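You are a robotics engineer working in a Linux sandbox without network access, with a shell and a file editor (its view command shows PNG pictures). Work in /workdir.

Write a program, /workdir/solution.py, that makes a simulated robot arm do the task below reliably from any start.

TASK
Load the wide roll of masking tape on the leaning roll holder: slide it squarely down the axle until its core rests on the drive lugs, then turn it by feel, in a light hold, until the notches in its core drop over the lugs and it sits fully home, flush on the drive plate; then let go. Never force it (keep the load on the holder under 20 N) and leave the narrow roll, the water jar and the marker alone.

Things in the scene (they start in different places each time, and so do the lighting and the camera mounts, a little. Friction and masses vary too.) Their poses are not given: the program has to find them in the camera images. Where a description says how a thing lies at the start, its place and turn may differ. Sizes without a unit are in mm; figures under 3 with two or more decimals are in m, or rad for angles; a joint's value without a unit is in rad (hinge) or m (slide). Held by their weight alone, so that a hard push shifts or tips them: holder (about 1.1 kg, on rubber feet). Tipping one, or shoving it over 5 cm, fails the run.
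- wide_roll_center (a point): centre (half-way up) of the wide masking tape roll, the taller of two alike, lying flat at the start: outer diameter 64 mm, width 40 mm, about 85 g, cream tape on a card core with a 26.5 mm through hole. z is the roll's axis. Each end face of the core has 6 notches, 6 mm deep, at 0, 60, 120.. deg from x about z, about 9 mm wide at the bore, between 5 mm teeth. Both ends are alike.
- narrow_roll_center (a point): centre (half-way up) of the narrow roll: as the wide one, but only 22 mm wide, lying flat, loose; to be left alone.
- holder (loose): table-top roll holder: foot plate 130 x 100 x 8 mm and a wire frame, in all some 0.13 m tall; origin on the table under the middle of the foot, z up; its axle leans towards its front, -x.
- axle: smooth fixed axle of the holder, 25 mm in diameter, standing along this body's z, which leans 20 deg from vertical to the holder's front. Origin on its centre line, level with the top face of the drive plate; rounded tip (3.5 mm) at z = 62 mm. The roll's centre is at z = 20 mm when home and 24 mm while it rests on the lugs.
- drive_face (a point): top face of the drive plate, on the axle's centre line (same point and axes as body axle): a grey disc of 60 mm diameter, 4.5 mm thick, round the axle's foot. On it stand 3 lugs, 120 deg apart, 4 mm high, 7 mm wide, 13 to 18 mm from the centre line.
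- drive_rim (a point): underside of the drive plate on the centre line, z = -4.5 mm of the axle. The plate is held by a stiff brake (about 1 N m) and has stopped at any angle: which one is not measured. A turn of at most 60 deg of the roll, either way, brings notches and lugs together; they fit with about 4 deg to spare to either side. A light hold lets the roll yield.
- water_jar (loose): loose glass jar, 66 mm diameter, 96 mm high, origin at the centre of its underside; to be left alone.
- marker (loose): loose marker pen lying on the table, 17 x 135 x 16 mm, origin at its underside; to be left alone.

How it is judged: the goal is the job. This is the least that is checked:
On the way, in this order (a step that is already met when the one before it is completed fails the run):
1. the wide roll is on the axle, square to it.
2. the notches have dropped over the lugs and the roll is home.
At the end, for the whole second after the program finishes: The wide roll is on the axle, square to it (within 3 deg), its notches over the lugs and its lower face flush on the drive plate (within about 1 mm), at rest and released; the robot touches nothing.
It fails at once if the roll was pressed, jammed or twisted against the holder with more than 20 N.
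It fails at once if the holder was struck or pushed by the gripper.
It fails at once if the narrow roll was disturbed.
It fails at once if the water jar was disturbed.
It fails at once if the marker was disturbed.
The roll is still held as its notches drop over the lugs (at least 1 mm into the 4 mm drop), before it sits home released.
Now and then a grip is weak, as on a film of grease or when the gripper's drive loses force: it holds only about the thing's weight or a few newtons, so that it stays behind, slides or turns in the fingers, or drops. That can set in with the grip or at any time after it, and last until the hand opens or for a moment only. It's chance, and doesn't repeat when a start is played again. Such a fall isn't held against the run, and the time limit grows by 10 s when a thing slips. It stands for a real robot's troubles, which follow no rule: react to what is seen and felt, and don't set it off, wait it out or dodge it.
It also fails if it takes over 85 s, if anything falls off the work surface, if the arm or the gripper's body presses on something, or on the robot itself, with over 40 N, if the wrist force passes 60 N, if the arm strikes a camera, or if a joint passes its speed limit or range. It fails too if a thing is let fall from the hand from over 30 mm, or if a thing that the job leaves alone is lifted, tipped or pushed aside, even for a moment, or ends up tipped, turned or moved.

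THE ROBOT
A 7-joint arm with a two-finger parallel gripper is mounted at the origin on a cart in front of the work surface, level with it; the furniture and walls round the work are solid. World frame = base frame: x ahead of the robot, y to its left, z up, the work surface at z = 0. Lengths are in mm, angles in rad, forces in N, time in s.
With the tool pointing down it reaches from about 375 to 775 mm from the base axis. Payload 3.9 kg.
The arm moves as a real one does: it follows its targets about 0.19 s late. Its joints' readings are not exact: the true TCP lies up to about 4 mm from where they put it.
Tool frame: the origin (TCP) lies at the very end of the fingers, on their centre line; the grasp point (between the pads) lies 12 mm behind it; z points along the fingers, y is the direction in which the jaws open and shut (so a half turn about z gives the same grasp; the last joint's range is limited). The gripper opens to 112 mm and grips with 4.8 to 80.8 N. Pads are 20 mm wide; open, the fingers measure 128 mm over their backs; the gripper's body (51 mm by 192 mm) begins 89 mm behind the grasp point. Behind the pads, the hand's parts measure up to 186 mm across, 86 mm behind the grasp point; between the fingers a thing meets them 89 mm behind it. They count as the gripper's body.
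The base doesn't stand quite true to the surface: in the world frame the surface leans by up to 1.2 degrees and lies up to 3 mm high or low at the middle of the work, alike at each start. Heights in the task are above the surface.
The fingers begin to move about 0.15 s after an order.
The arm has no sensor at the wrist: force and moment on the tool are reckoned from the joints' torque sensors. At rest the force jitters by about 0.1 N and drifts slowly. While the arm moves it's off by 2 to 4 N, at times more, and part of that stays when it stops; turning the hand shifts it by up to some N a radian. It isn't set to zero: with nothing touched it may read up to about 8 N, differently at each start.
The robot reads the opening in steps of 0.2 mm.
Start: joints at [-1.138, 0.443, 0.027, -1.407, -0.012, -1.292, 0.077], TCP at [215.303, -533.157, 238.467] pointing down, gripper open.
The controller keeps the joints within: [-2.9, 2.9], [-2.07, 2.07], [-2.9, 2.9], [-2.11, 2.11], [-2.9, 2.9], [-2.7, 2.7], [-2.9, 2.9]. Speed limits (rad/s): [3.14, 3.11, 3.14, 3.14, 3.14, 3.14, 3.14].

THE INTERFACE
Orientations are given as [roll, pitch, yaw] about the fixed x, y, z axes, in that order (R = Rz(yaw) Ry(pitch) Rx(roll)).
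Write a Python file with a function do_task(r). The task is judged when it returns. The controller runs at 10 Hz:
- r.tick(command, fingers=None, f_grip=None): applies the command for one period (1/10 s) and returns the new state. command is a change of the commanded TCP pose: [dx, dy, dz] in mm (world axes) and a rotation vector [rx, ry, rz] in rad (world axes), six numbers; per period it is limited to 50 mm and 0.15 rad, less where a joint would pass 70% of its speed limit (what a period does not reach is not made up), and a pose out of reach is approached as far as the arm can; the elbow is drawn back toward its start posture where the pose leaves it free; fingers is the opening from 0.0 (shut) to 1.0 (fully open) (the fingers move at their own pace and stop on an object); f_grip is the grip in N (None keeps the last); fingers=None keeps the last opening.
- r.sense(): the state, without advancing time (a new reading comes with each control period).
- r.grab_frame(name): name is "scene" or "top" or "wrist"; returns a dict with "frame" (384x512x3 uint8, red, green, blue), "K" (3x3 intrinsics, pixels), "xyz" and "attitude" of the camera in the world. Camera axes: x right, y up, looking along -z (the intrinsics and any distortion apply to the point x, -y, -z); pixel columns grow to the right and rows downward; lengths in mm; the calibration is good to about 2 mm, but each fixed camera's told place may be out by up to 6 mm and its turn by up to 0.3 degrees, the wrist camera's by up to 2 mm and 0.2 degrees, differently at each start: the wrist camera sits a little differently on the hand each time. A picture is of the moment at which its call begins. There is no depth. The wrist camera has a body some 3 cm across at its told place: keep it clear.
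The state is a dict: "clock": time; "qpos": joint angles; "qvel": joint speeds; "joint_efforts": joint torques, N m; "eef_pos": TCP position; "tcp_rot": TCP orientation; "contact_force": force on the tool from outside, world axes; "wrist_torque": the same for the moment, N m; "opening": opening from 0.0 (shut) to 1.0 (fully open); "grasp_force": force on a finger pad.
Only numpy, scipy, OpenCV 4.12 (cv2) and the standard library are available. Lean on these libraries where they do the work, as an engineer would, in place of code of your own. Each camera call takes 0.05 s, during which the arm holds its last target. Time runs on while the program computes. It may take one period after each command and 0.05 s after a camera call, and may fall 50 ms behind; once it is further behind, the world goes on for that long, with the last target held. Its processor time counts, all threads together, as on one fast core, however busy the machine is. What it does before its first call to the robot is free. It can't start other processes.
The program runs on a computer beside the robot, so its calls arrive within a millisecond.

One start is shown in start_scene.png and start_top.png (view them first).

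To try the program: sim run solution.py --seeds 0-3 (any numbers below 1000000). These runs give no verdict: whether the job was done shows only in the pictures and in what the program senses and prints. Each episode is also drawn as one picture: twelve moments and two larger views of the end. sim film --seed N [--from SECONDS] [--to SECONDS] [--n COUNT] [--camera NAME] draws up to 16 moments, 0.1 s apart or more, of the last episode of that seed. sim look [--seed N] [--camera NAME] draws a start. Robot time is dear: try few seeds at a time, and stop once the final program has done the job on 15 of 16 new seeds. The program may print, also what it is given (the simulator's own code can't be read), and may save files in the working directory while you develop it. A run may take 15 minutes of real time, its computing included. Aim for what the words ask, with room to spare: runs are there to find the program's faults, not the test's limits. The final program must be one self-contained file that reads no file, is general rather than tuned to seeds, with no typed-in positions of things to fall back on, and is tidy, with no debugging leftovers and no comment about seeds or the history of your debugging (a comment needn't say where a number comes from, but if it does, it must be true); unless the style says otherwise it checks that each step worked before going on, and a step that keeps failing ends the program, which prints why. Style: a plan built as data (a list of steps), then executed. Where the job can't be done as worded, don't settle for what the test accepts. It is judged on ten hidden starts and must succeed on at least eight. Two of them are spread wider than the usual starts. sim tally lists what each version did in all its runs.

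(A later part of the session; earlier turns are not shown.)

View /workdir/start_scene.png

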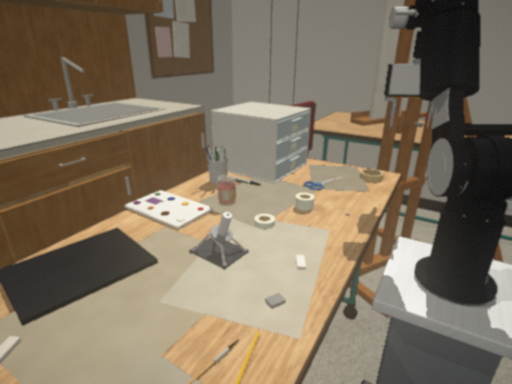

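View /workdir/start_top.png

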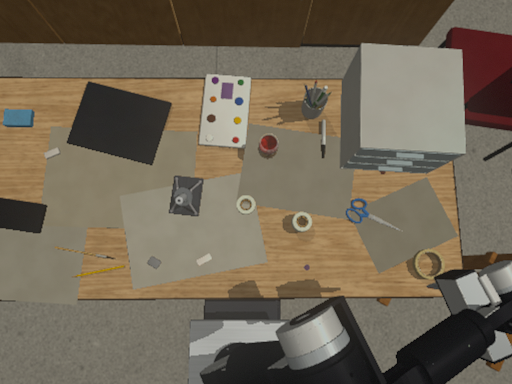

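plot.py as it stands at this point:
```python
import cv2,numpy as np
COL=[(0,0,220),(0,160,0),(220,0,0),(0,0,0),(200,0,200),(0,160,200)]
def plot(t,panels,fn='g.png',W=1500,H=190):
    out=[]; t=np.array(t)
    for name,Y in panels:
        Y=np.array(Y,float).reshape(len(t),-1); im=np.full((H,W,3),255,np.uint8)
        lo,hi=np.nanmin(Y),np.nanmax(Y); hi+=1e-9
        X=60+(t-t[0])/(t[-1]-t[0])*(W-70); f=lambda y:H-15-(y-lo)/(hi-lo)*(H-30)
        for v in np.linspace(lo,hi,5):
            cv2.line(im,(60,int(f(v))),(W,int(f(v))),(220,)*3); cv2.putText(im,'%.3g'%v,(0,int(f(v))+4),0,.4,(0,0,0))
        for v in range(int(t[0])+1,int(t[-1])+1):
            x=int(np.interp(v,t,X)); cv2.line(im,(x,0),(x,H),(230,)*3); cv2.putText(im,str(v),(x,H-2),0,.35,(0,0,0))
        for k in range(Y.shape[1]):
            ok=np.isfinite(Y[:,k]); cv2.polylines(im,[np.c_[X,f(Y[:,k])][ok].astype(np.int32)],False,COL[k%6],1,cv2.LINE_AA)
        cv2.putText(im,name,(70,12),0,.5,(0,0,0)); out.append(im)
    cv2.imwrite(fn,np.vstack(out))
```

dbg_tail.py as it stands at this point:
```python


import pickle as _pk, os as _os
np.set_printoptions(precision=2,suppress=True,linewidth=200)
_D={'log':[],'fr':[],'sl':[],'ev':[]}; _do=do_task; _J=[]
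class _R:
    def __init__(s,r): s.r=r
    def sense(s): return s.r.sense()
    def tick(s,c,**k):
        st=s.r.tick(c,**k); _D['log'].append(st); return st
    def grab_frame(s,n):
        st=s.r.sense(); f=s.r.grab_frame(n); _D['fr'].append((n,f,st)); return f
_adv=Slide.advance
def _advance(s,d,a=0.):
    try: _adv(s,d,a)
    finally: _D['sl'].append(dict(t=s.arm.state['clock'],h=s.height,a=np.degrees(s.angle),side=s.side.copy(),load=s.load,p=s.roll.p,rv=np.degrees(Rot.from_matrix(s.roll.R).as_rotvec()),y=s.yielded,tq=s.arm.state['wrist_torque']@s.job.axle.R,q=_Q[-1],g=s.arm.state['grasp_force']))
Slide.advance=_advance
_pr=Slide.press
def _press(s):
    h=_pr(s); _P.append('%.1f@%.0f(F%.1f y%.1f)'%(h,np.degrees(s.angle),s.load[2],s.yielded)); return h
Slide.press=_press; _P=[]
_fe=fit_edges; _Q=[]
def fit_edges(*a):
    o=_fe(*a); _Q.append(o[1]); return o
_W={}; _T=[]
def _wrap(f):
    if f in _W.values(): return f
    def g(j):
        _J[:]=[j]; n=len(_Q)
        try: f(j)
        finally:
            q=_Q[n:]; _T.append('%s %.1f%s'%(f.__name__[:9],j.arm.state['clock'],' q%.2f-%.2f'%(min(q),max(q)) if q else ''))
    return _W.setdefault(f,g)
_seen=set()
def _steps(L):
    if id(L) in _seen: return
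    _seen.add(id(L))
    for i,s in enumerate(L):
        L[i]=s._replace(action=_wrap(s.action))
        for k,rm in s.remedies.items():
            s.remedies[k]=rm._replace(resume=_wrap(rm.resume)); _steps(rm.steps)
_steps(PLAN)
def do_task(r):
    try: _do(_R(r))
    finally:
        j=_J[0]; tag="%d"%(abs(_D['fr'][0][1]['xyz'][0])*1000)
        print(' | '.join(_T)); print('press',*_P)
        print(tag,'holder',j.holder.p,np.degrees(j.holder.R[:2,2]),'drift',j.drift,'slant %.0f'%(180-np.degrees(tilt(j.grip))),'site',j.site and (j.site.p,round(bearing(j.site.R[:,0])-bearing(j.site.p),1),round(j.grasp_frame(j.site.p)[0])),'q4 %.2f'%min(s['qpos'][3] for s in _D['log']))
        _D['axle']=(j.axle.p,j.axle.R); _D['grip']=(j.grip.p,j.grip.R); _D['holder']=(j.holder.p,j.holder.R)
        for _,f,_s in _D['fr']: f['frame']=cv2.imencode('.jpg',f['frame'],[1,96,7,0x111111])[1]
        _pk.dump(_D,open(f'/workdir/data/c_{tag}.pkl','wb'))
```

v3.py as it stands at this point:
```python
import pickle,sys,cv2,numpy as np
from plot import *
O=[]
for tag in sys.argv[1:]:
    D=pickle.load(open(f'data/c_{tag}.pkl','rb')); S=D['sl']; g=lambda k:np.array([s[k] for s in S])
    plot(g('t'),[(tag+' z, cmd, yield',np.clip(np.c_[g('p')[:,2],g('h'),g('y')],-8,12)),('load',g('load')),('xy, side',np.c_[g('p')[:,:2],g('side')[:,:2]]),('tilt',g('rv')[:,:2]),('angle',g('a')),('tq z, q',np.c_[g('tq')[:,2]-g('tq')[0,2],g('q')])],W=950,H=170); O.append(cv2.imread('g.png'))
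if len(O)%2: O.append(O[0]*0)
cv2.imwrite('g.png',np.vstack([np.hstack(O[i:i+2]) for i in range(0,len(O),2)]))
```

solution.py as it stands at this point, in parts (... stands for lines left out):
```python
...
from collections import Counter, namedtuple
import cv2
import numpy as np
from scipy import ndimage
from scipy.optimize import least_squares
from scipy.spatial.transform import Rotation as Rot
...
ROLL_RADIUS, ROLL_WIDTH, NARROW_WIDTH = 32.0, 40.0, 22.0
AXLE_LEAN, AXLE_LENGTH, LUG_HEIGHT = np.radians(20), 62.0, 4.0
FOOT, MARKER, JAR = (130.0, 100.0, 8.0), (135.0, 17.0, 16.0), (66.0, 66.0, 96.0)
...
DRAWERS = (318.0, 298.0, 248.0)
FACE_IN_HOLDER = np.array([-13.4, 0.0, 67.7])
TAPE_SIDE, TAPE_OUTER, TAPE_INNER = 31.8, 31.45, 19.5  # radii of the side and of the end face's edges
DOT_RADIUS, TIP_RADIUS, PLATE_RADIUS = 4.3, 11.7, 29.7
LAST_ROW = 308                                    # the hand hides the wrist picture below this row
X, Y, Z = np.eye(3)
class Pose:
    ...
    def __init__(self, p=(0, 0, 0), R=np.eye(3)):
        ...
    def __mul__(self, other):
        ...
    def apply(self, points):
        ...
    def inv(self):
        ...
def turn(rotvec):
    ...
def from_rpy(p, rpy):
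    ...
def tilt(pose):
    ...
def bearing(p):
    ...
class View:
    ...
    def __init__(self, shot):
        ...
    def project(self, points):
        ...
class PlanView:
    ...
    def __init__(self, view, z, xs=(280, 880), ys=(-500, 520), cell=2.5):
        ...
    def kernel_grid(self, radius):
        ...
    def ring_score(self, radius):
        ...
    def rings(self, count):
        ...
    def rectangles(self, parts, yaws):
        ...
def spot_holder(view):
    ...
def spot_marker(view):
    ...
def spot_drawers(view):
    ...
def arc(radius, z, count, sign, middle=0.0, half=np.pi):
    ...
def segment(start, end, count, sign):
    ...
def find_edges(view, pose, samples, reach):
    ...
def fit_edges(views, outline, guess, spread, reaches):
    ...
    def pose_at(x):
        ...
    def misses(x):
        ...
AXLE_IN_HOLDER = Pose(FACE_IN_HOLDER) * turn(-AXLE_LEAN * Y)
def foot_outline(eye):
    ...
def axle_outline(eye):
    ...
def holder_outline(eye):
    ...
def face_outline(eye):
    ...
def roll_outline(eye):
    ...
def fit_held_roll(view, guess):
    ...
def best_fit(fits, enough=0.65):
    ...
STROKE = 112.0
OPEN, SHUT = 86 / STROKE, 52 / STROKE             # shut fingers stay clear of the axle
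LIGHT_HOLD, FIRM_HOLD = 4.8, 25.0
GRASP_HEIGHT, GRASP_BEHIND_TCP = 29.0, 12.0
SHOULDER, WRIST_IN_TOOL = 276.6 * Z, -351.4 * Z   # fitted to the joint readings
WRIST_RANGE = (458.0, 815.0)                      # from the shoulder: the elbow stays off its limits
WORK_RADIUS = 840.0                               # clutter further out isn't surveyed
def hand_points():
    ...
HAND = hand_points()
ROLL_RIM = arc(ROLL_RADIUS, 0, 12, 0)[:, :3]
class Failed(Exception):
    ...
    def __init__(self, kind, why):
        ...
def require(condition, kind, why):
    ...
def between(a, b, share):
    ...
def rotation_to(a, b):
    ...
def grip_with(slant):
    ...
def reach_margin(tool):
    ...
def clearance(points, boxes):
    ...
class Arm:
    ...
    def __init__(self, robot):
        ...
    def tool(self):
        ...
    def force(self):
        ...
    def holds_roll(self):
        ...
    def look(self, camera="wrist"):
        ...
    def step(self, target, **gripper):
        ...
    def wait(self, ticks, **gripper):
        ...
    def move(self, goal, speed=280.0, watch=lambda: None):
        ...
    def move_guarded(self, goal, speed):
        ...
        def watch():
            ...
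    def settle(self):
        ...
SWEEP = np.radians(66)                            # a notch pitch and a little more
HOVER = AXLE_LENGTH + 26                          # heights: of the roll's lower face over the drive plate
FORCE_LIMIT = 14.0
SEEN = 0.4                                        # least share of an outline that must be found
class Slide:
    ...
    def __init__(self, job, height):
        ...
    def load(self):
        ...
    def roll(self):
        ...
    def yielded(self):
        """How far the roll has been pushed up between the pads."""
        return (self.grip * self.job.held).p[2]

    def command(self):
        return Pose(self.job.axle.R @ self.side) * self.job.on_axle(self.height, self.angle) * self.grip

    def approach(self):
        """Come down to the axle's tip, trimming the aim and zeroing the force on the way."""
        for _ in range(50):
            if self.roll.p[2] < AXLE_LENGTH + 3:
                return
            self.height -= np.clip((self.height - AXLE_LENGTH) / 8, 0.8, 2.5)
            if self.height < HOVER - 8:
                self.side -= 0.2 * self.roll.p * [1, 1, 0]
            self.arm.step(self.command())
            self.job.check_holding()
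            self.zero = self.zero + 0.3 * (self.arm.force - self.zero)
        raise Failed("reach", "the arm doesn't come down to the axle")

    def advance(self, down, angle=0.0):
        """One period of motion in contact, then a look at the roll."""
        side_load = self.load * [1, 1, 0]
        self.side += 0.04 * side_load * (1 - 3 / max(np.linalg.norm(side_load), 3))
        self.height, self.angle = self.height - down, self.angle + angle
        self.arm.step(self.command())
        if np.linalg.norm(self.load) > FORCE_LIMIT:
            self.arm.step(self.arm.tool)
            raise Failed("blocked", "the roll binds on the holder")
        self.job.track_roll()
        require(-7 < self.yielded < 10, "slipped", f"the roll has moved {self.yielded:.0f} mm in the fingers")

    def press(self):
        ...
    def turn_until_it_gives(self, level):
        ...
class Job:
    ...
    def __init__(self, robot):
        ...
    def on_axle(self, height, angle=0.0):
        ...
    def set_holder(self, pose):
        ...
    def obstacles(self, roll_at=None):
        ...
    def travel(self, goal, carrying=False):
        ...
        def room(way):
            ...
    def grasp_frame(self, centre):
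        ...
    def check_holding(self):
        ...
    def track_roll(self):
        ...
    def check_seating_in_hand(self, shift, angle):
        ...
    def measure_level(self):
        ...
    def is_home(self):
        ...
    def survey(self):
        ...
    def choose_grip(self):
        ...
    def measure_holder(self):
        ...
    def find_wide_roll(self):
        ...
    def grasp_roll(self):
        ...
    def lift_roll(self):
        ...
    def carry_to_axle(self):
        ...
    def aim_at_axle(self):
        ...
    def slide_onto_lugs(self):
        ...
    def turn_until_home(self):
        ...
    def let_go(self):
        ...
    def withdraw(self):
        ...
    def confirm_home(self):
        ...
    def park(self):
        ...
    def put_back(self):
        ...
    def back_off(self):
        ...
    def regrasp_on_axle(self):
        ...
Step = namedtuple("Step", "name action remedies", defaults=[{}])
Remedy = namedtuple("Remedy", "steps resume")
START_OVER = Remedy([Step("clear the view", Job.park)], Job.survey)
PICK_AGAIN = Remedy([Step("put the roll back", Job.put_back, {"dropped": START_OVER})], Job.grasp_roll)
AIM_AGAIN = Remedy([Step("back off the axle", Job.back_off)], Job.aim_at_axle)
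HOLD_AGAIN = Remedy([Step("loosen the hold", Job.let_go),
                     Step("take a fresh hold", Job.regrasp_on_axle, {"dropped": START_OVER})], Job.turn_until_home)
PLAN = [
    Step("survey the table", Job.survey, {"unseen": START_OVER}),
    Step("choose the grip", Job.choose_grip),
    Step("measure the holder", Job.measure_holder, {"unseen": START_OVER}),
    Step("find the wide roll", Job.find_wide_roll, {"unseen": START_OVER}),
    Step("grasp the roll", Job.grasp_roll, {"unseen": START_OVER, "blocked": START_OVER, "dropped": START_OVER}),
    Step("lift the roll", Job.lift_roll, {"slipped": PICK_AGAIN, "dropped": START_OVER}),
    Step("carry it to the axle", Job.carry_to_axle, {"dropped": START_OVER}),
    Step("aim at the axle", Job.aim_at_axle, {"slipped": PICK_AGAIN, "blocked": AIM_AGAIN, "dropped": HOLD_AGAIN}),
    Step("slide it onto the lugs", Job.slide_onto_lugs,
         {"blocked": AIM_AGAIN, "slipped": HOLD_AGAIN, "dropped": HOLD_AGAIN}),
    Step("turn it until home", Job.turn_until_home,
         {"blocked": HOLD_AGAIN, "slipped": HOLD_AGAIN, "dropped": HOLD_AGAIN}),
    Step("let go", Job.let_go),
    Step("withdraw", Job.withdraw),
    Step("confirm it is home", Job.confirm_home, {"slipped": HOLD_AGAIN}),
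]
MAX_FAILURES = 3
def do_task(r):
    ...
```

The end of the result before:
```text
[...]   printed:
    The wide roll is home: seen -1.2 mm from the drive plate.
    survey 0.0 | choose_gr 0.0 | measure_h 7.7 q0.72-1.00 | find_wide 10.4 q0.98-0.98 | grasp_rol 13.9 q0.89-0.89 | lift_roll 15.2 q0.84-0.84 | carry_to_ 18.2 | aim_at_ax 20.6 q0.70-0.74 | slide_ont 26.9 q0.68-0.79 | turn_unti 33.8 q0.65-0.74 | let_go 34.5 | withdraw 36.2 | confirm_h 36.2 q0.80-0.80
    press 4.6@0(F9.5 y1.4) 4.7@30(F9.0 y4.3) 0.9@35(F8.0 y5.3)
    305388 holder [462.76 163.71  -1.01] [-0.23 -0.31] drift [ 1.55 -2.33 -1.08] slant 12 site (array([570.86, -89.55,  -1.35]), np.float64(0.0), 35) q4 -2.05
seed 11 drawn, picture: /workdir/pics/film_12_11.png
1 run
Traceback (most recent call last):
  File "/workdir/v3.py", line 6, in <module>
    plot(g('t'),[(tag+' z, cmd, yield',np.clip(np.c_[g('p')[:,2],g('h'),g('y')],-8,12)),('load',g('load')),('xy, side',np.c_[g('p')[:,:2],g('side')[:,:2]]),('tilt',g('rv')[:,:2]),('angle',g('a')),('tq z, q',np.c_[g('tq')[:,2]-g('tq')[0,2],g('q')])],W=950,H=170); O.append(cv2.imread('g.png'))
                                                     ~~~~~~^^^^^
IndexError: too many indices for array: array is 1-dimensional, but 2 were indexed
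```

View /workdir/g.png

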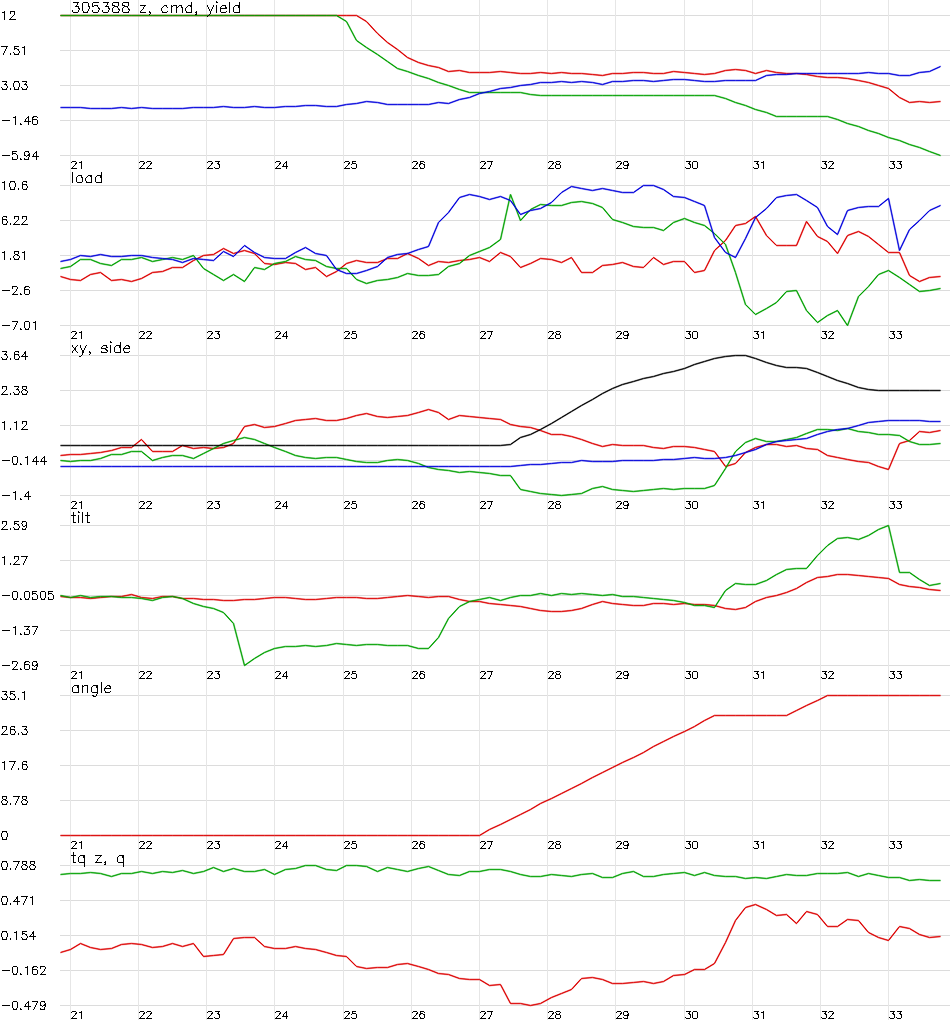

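```bash
cd /workdir; cat > v4.py <<'E'
import pickle,sys
from solution import *
from plot import *
O=[]
for a in sys.argv[1:]:
    tag,t0,t1=a.split(','); D=pickle.load(open(f'data/c_{tag}.pkl','rb')); L=[s for s in D['log'] if float(t0)<s['clock']<float(t1)]
    A=Pose(*D['axle']); G=Pose(*D['grip']); g=lambda k:np.array([s[k] for s in L])
    P=[A.inv()*from_rpy(s['eef_pos'],s['tcp_rot'])*G.inv() for s in L]; q=g('qpos'); t=g('clock'); v=np.clip(np.gradient(q,t,axis=0),-.06,.06); print(q[0].round(2),q[-1].round(2))
    plot(t,[('z',[p.p[2] for p in P]),('xy',[np.clip(p.p[:2],-5,5) for p in P]),('F',(g('contact_force')-L[0]['contact_force'])@A.R),('v 1 3 5 7',v[:,::2]),('v 2 4 6',v[:,1::2])],W=950,H=220); O.append(cv2.imread('g.png'))
cv2.imwrite('g.png',np.hstack(O))
E
python3 v4.py 328090,18,28 305388,19,34
```

View /workdir/g.png

```text
[ 0.63  0.4  -0.06 -1.65 -0.29 -0.9   0.96] [ 0.74  0.51 -0.18 -1.7  -0.27 -0.74  1.  ]
[ 0.63  0.22 -0.05 -1.98 -0.15 -0.86  0.91] [ 0.73  0.45 -0.15 -1.97 -0.25 -0.72  0.42]
```

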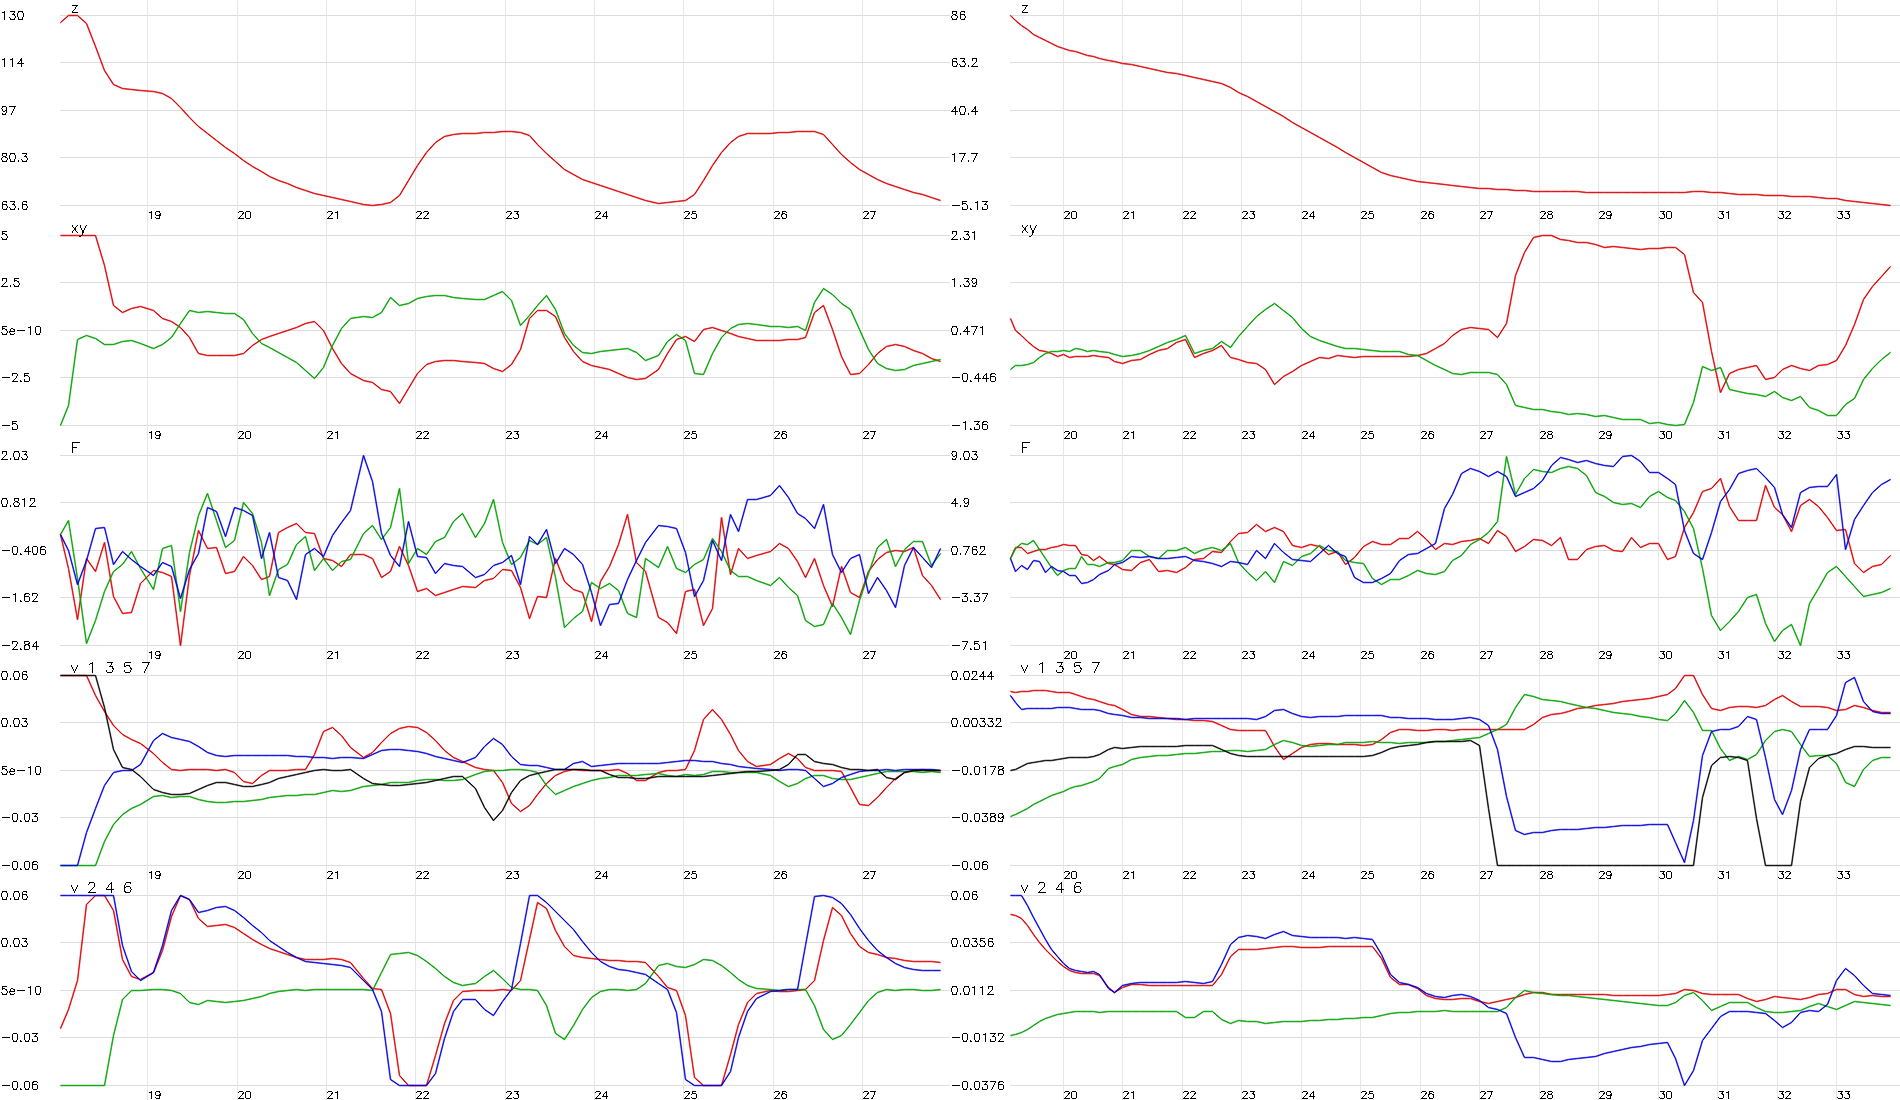

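```bash
cd /workdir; python3 - <<'E'
s=open('solution.py').read()
a=s.index("    def approach(self):"); b=s.index("    def advance(self")
s=s[:a]+'''    def approach(self):
        """Come down to just over the axle's tip, let sticking joints catch up, and zero the force there."""
        stop, waited = AXLE_LENGTH + 2, 0
        while waited < 40:
            self.height = max(stop, self.height - np.clip((self.height - stop) / 5, 0.8, 3))
            waited += self.height == stop
            miss = self.roll.p * [1, 1, 0]
            if waited and np.linalg.norm(miss) < 0.6 + 0.02 * waited:
                return
            if waited > 8:
                self.side -= 0.06 * miss
            self.arm.step(self.command())
            self.job.check_holding()
            self.zero = self.zero + 0.3 * (self.arm.force - self.zero)

'''+s[b:]
open('solution.py','w').write(s)
s=open('dbg_tail.py').read()
s=s.replace("g=s.arm.state['grasp_force']","g=s.arm.state['grasp_force'],err=(s.arm.tool.p-s.arm.target.p)@s.job.axle.R")
open('dbg_tail.py','w').write(s)
s=open('v3.py').read()
s=s.replace("('angle',g('a'))","('err, angle/20',np.c_[np.clip(g('err'),-5,3),g('a')/20])").replace("('tq z, q',np.c_[g('tq')[:,2]-g('tq')[0,2],g('q')])","").replace("; g=lambda","\n    if not S: continue\n    g=lambda")
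open('v3.py','w').write(s)
E
cat > go.sh <<'E'
cd /workdir; cat solution.py dbg_tail.py > dbg.py; touch stamp; for s in "$@"; do sim run dbg.py --seeds $s | grep -v "drawn, pic"; done; python3 v3.py $(find data -name 'c_*' -newer stamp | tr -dc '0-9\n')
E
bash go.sh 0-3
```

View /workdir/g.png

```text
seed 0: ran (38.89 s, 0.89 s of it while the program computed)
  peaks (forces smoothed over 0.04 s; joint_speed as a share of its limit): {'wrist_N': 10.03, 'joint_speed': 0.32}
  printed:
    The wide roll is home: seen +1.5 mm from the drive plate.
    survey 0.0 | choose_gr 0.0 | measure_h 8.1 q0.80-0.95 | find_wide 10.9 q0.86-0.86 | grasp_rol 14.4 q0.93-0.93 | lift_roll 15.8 q0.79-0.79 | carry_to_ 18.9 | aim_at_ax 20.8 q0.78-0.78 | slide_ont 27.2 q0.60-0.81 | turn_unti 35.0 q0.68-0.78 | let_go 35.8 | withdraw 37.5 | confirm_h 37.5 q0.88-0.88
    press 5.3@0(F8.6 y1.9) 1.3@31(F9.4 y6.3)
    328090 holder [611.67 224.     0.31] [-0.34 -0.45] drift [ 0.79 -2.07 -0.64] slant 0 site (array([ 634.34, -105.5 ,   -0.56]), np.float64(0.0), 46) q4 -1.76
seed 1: ran (52.78 s, 0.93 s of it while the program computed)
  peaks (forces smoothed over 0.04 s; joint_speed as a share of its limit): {'wrist_N': 15.83, 'joint_speed': 0.34}
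  printed:
    'turn it until home' failed: the roll has moved 10 mm in the fingers. Trying again.
    'turn it until home' failed: the roll has moved 10 mm in the fingers. Trying again.
    The wide roll is home: seen +0.5 mm from the drive plate.
    survey 0.0 | choose_gr 0.0 | measure_h 8.0 q0.82-0.96 | find_wide 11.4 q0.98-0.98 | grasp_rol 14.9 q0.94-0.94 | lift_roll 16.2 q0.86-0.86 | carry_to_ 19.1 | aim_at_ax 21.0 q0.78-0.81 | slide_ont 28.1 q0.73-0.83 | turn_unti 33.2 q0.66-0.73 | let_go 34.0 | regrasp_o 37.4 q0.69-0.74 | turn_unti 44.9 q0.66-0.73 | let_go 45.6 | regrasp_o 48.9 q0.69-0.71 | turn_unti 48.9 | let_go 49.7 | withdraw 51.3 | confirm_h 51.3 q0.84-0.84
    press 2.6@0(F6.8 y1.0) 3.9@14(F6.8 y5.6) 4.2@0(F7.0 y1.2) 3.1@38(F4.9 y9.1) 0.3@0(F1.4 y1.6)
    327863 holder [521.56 297.87   1.48] [-0.32 -0.39] drift [-0.88 -2.83 -0.94] slant 0 site (array([ 448.28, -195.05,   -1.3 ]), np.float64(0.0), 66) q4 -2.04
seed 2: ran (36.72 s, 0.87 s of it while the program computed)
  peaks (forces smoothed over 0.04 s; joint_speed as a share of its limit): {'wrist_N': 14.78, 'joint_speed': 0.33}
  printed:
    The wide roll is home: seen +1.6 mm from the drive plate.
    survey 0.0 | choose_gr 0.0 | measure_h 7.7 q0.78-0.94 | find_wide 10.7 q0.96-0.96 | grasp_rol 14.2 q0.96-0.96 | lift_roll 15.5 q0.86-0.86 | carry_to_ 18.7 | aim_at_ax 20.6 q0.78-0.79 | slide_ont 27.0 q0.68-0.81 | turn_unti 32.8 q0.66-0.74 | let_go 33.6 | withdraw 35.3 | confirm_h 35.3 q0.79-0.79
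    press 5.2@0(F10.0 y1.5) 4.1@22(F8.8 y5.5) 1.4@26(F8.9 y6.3)
    314157 holder [523.41 185.13  -1.22] [-0.24 -0.24] drift [ 1.23 -2.15 -0.56] slant 0 site (array([ 481.56, -191.55,   -2.06]), np.float64(0.0), 57) q4 -2.05
seed 3: ran (32.97 s, 0.82 s of it while the program computed)
  peaks (forces smoothed over 0.04 s; joint_speed as a share of its limit): {'wrist_N': 11.6, 'joint_speed': 0.34}
  printed:
    The wide roll is home: seen +1.4 mm from the drive plate.
    survey 0.0 | choose_gr 0.0 | measure_h 7.6 q0.88-0.95 | find_wide 10.5 q0.83-0.83 | grasp_rol 14.0 q0.86-0.86 | lift_roll 15.3 q0.77-0.77 | carry_to_ 17.8 | aim_at_ax 19.7 q0.74-0.76 | slide_ont 26.2 q0.68-0.79 | turn_unti 29.2 q0.69-0.74 | let_go 30.0 | withdraw 31.6 | confirm_h 31.6 q0.91-0.91
    press 4.9@0(F6.5 y1.4) 1.1@9(F5.1 y3.0)
    329403 holder [583.13 147.53   0.3 ] [-0.37 -0.35] drift [-0.36 -1.17 -0.71] slant 0 site (array([ 529.18, -204.97,   -0.8 ]), np.float64(0.0), 36) q4 -2.03
4 run
```

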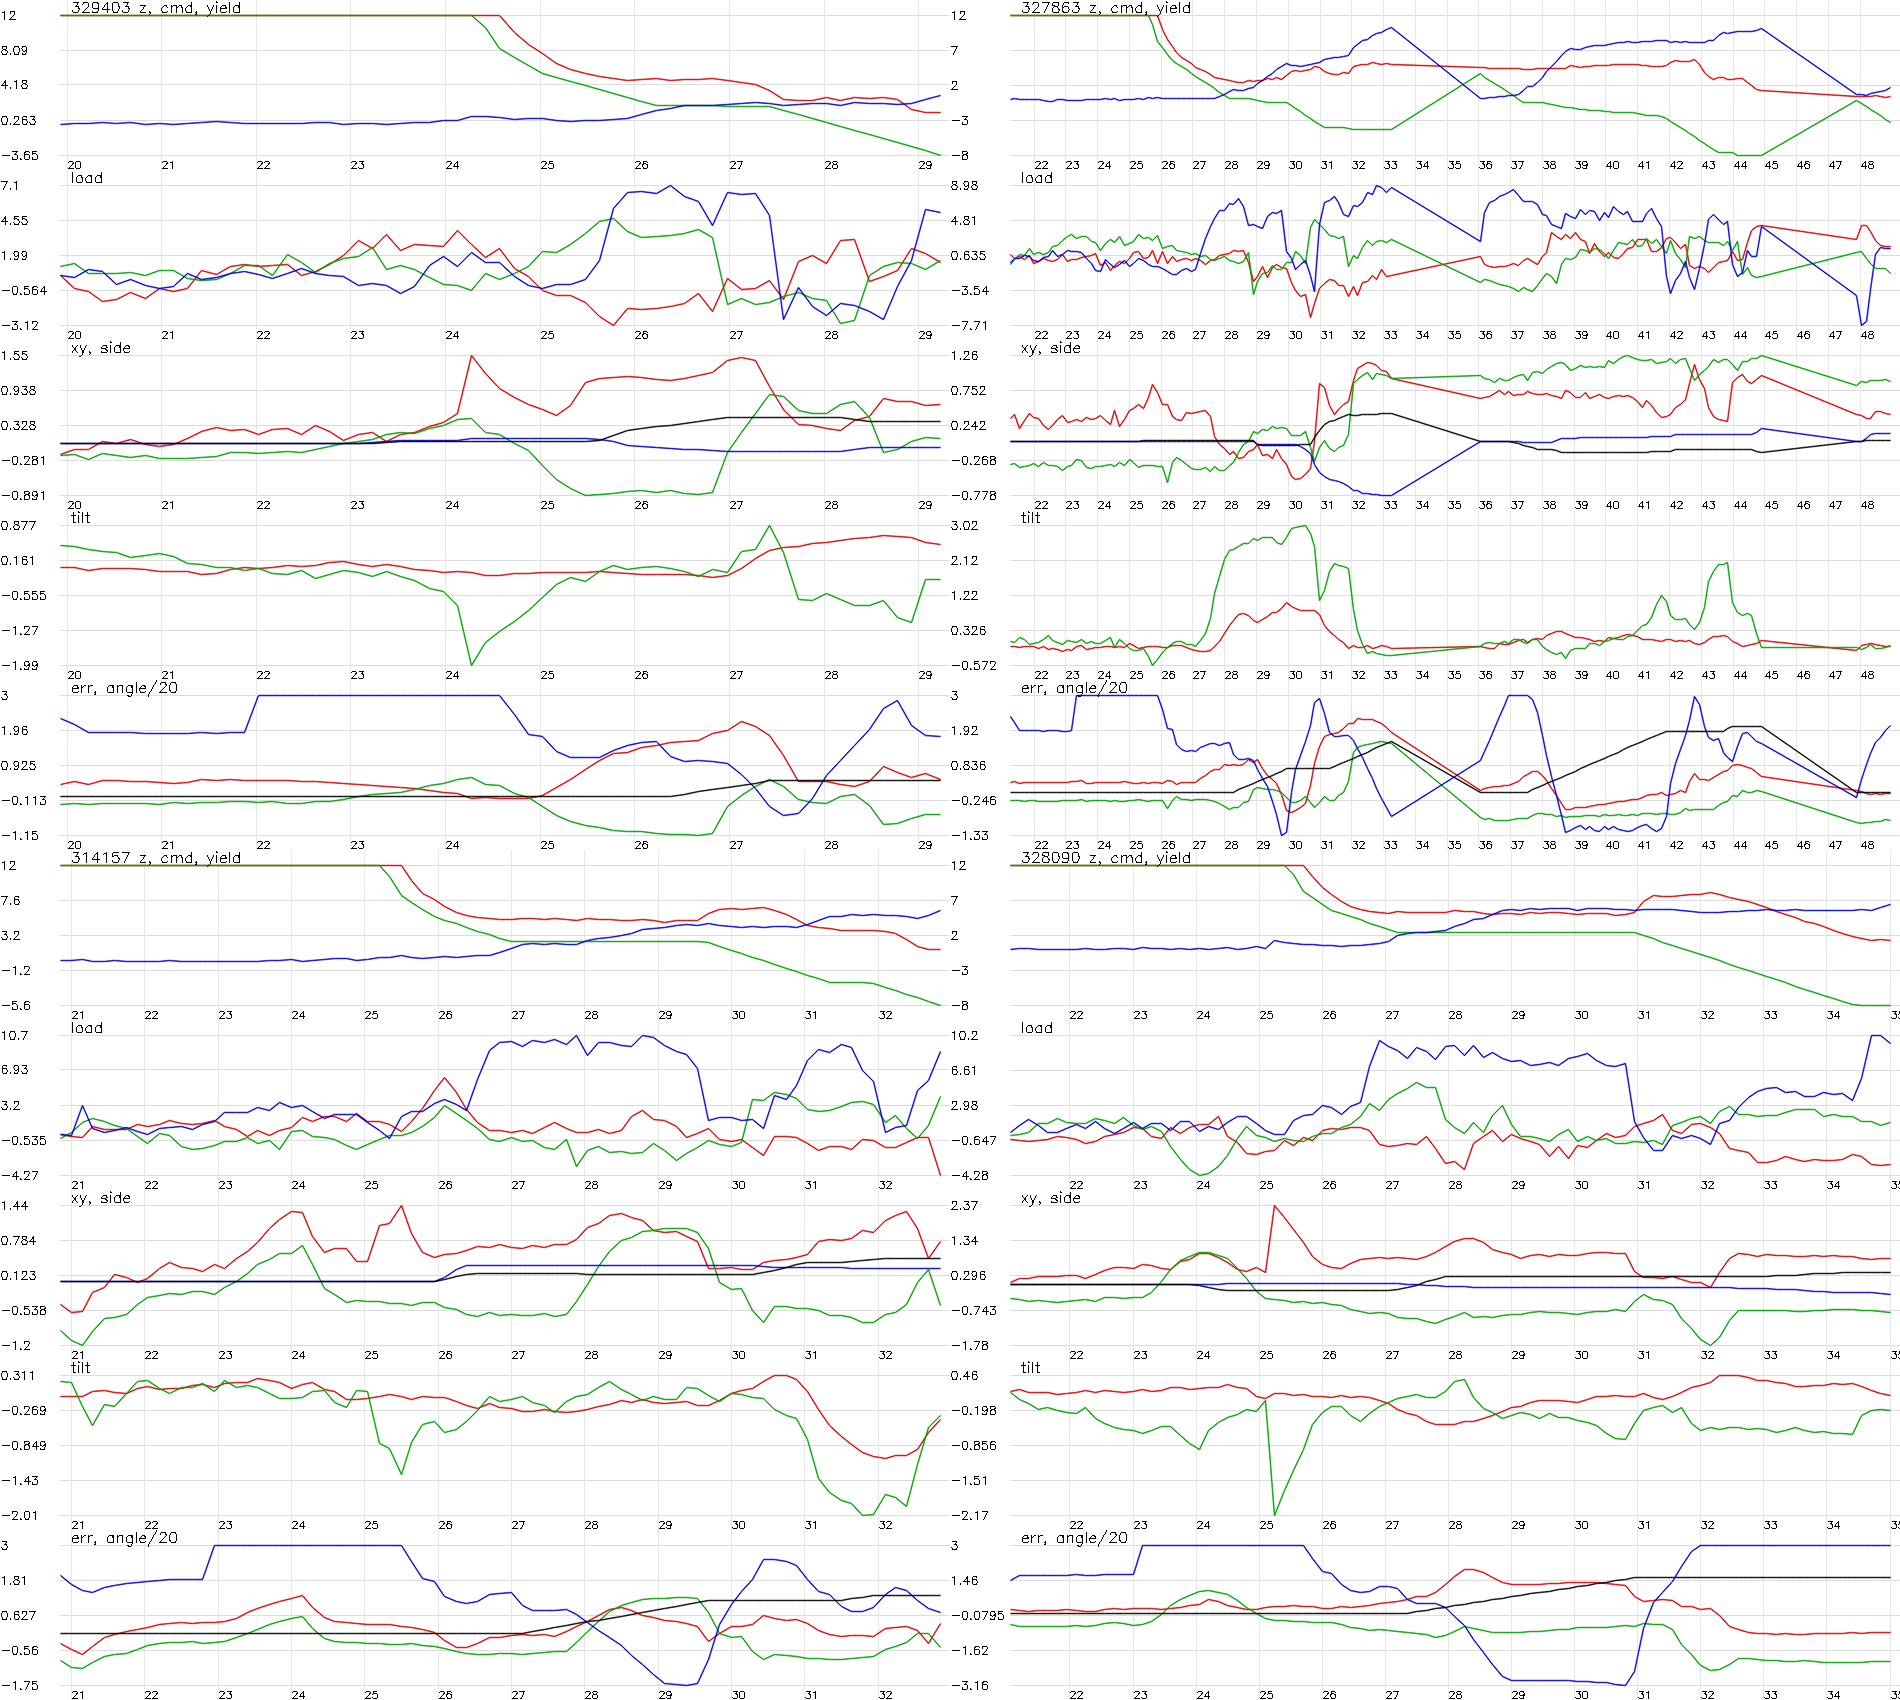

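```bash
cd /workdir; cat > v5.py <<'E'
import pickle,sys
from solution import *
from plot import *
O=[]
for tag in sys.argv[1:]:
    D=pickle.load(open(f'data/c_{tag}.pkl','rb')); L=[s for s in D['log'] if 12<s['clock']]
    A=Pose(*D['axle']); g=lambda k:np.array([s[k] for s in L]); R=[from_rpy(s['eef_pos'],s['tcp_rot']).R for s in L]
    F=np.array([s['contact_force']@r for s,r in zip(L,R)]); T=np.array([s['wrist_torque']@r for s,r in zip(L,R)])
    plot(g('clock'),[(tag+' F tool',F-F[0]),('Tz, q7/2',np.c_[T[:,2]-T[100,2],np.clip((g('qpos')[:,6]-g('qpos')[120,6])/2,-.4,.1)])],W=1800,H=190); O.append(cv2.imread('g.png'))
cv2.imwrite('g.png',np.vstack(O))
E
python3 v5.py 327863 314157 328090 329403 305388
```

View /workdir/g.png

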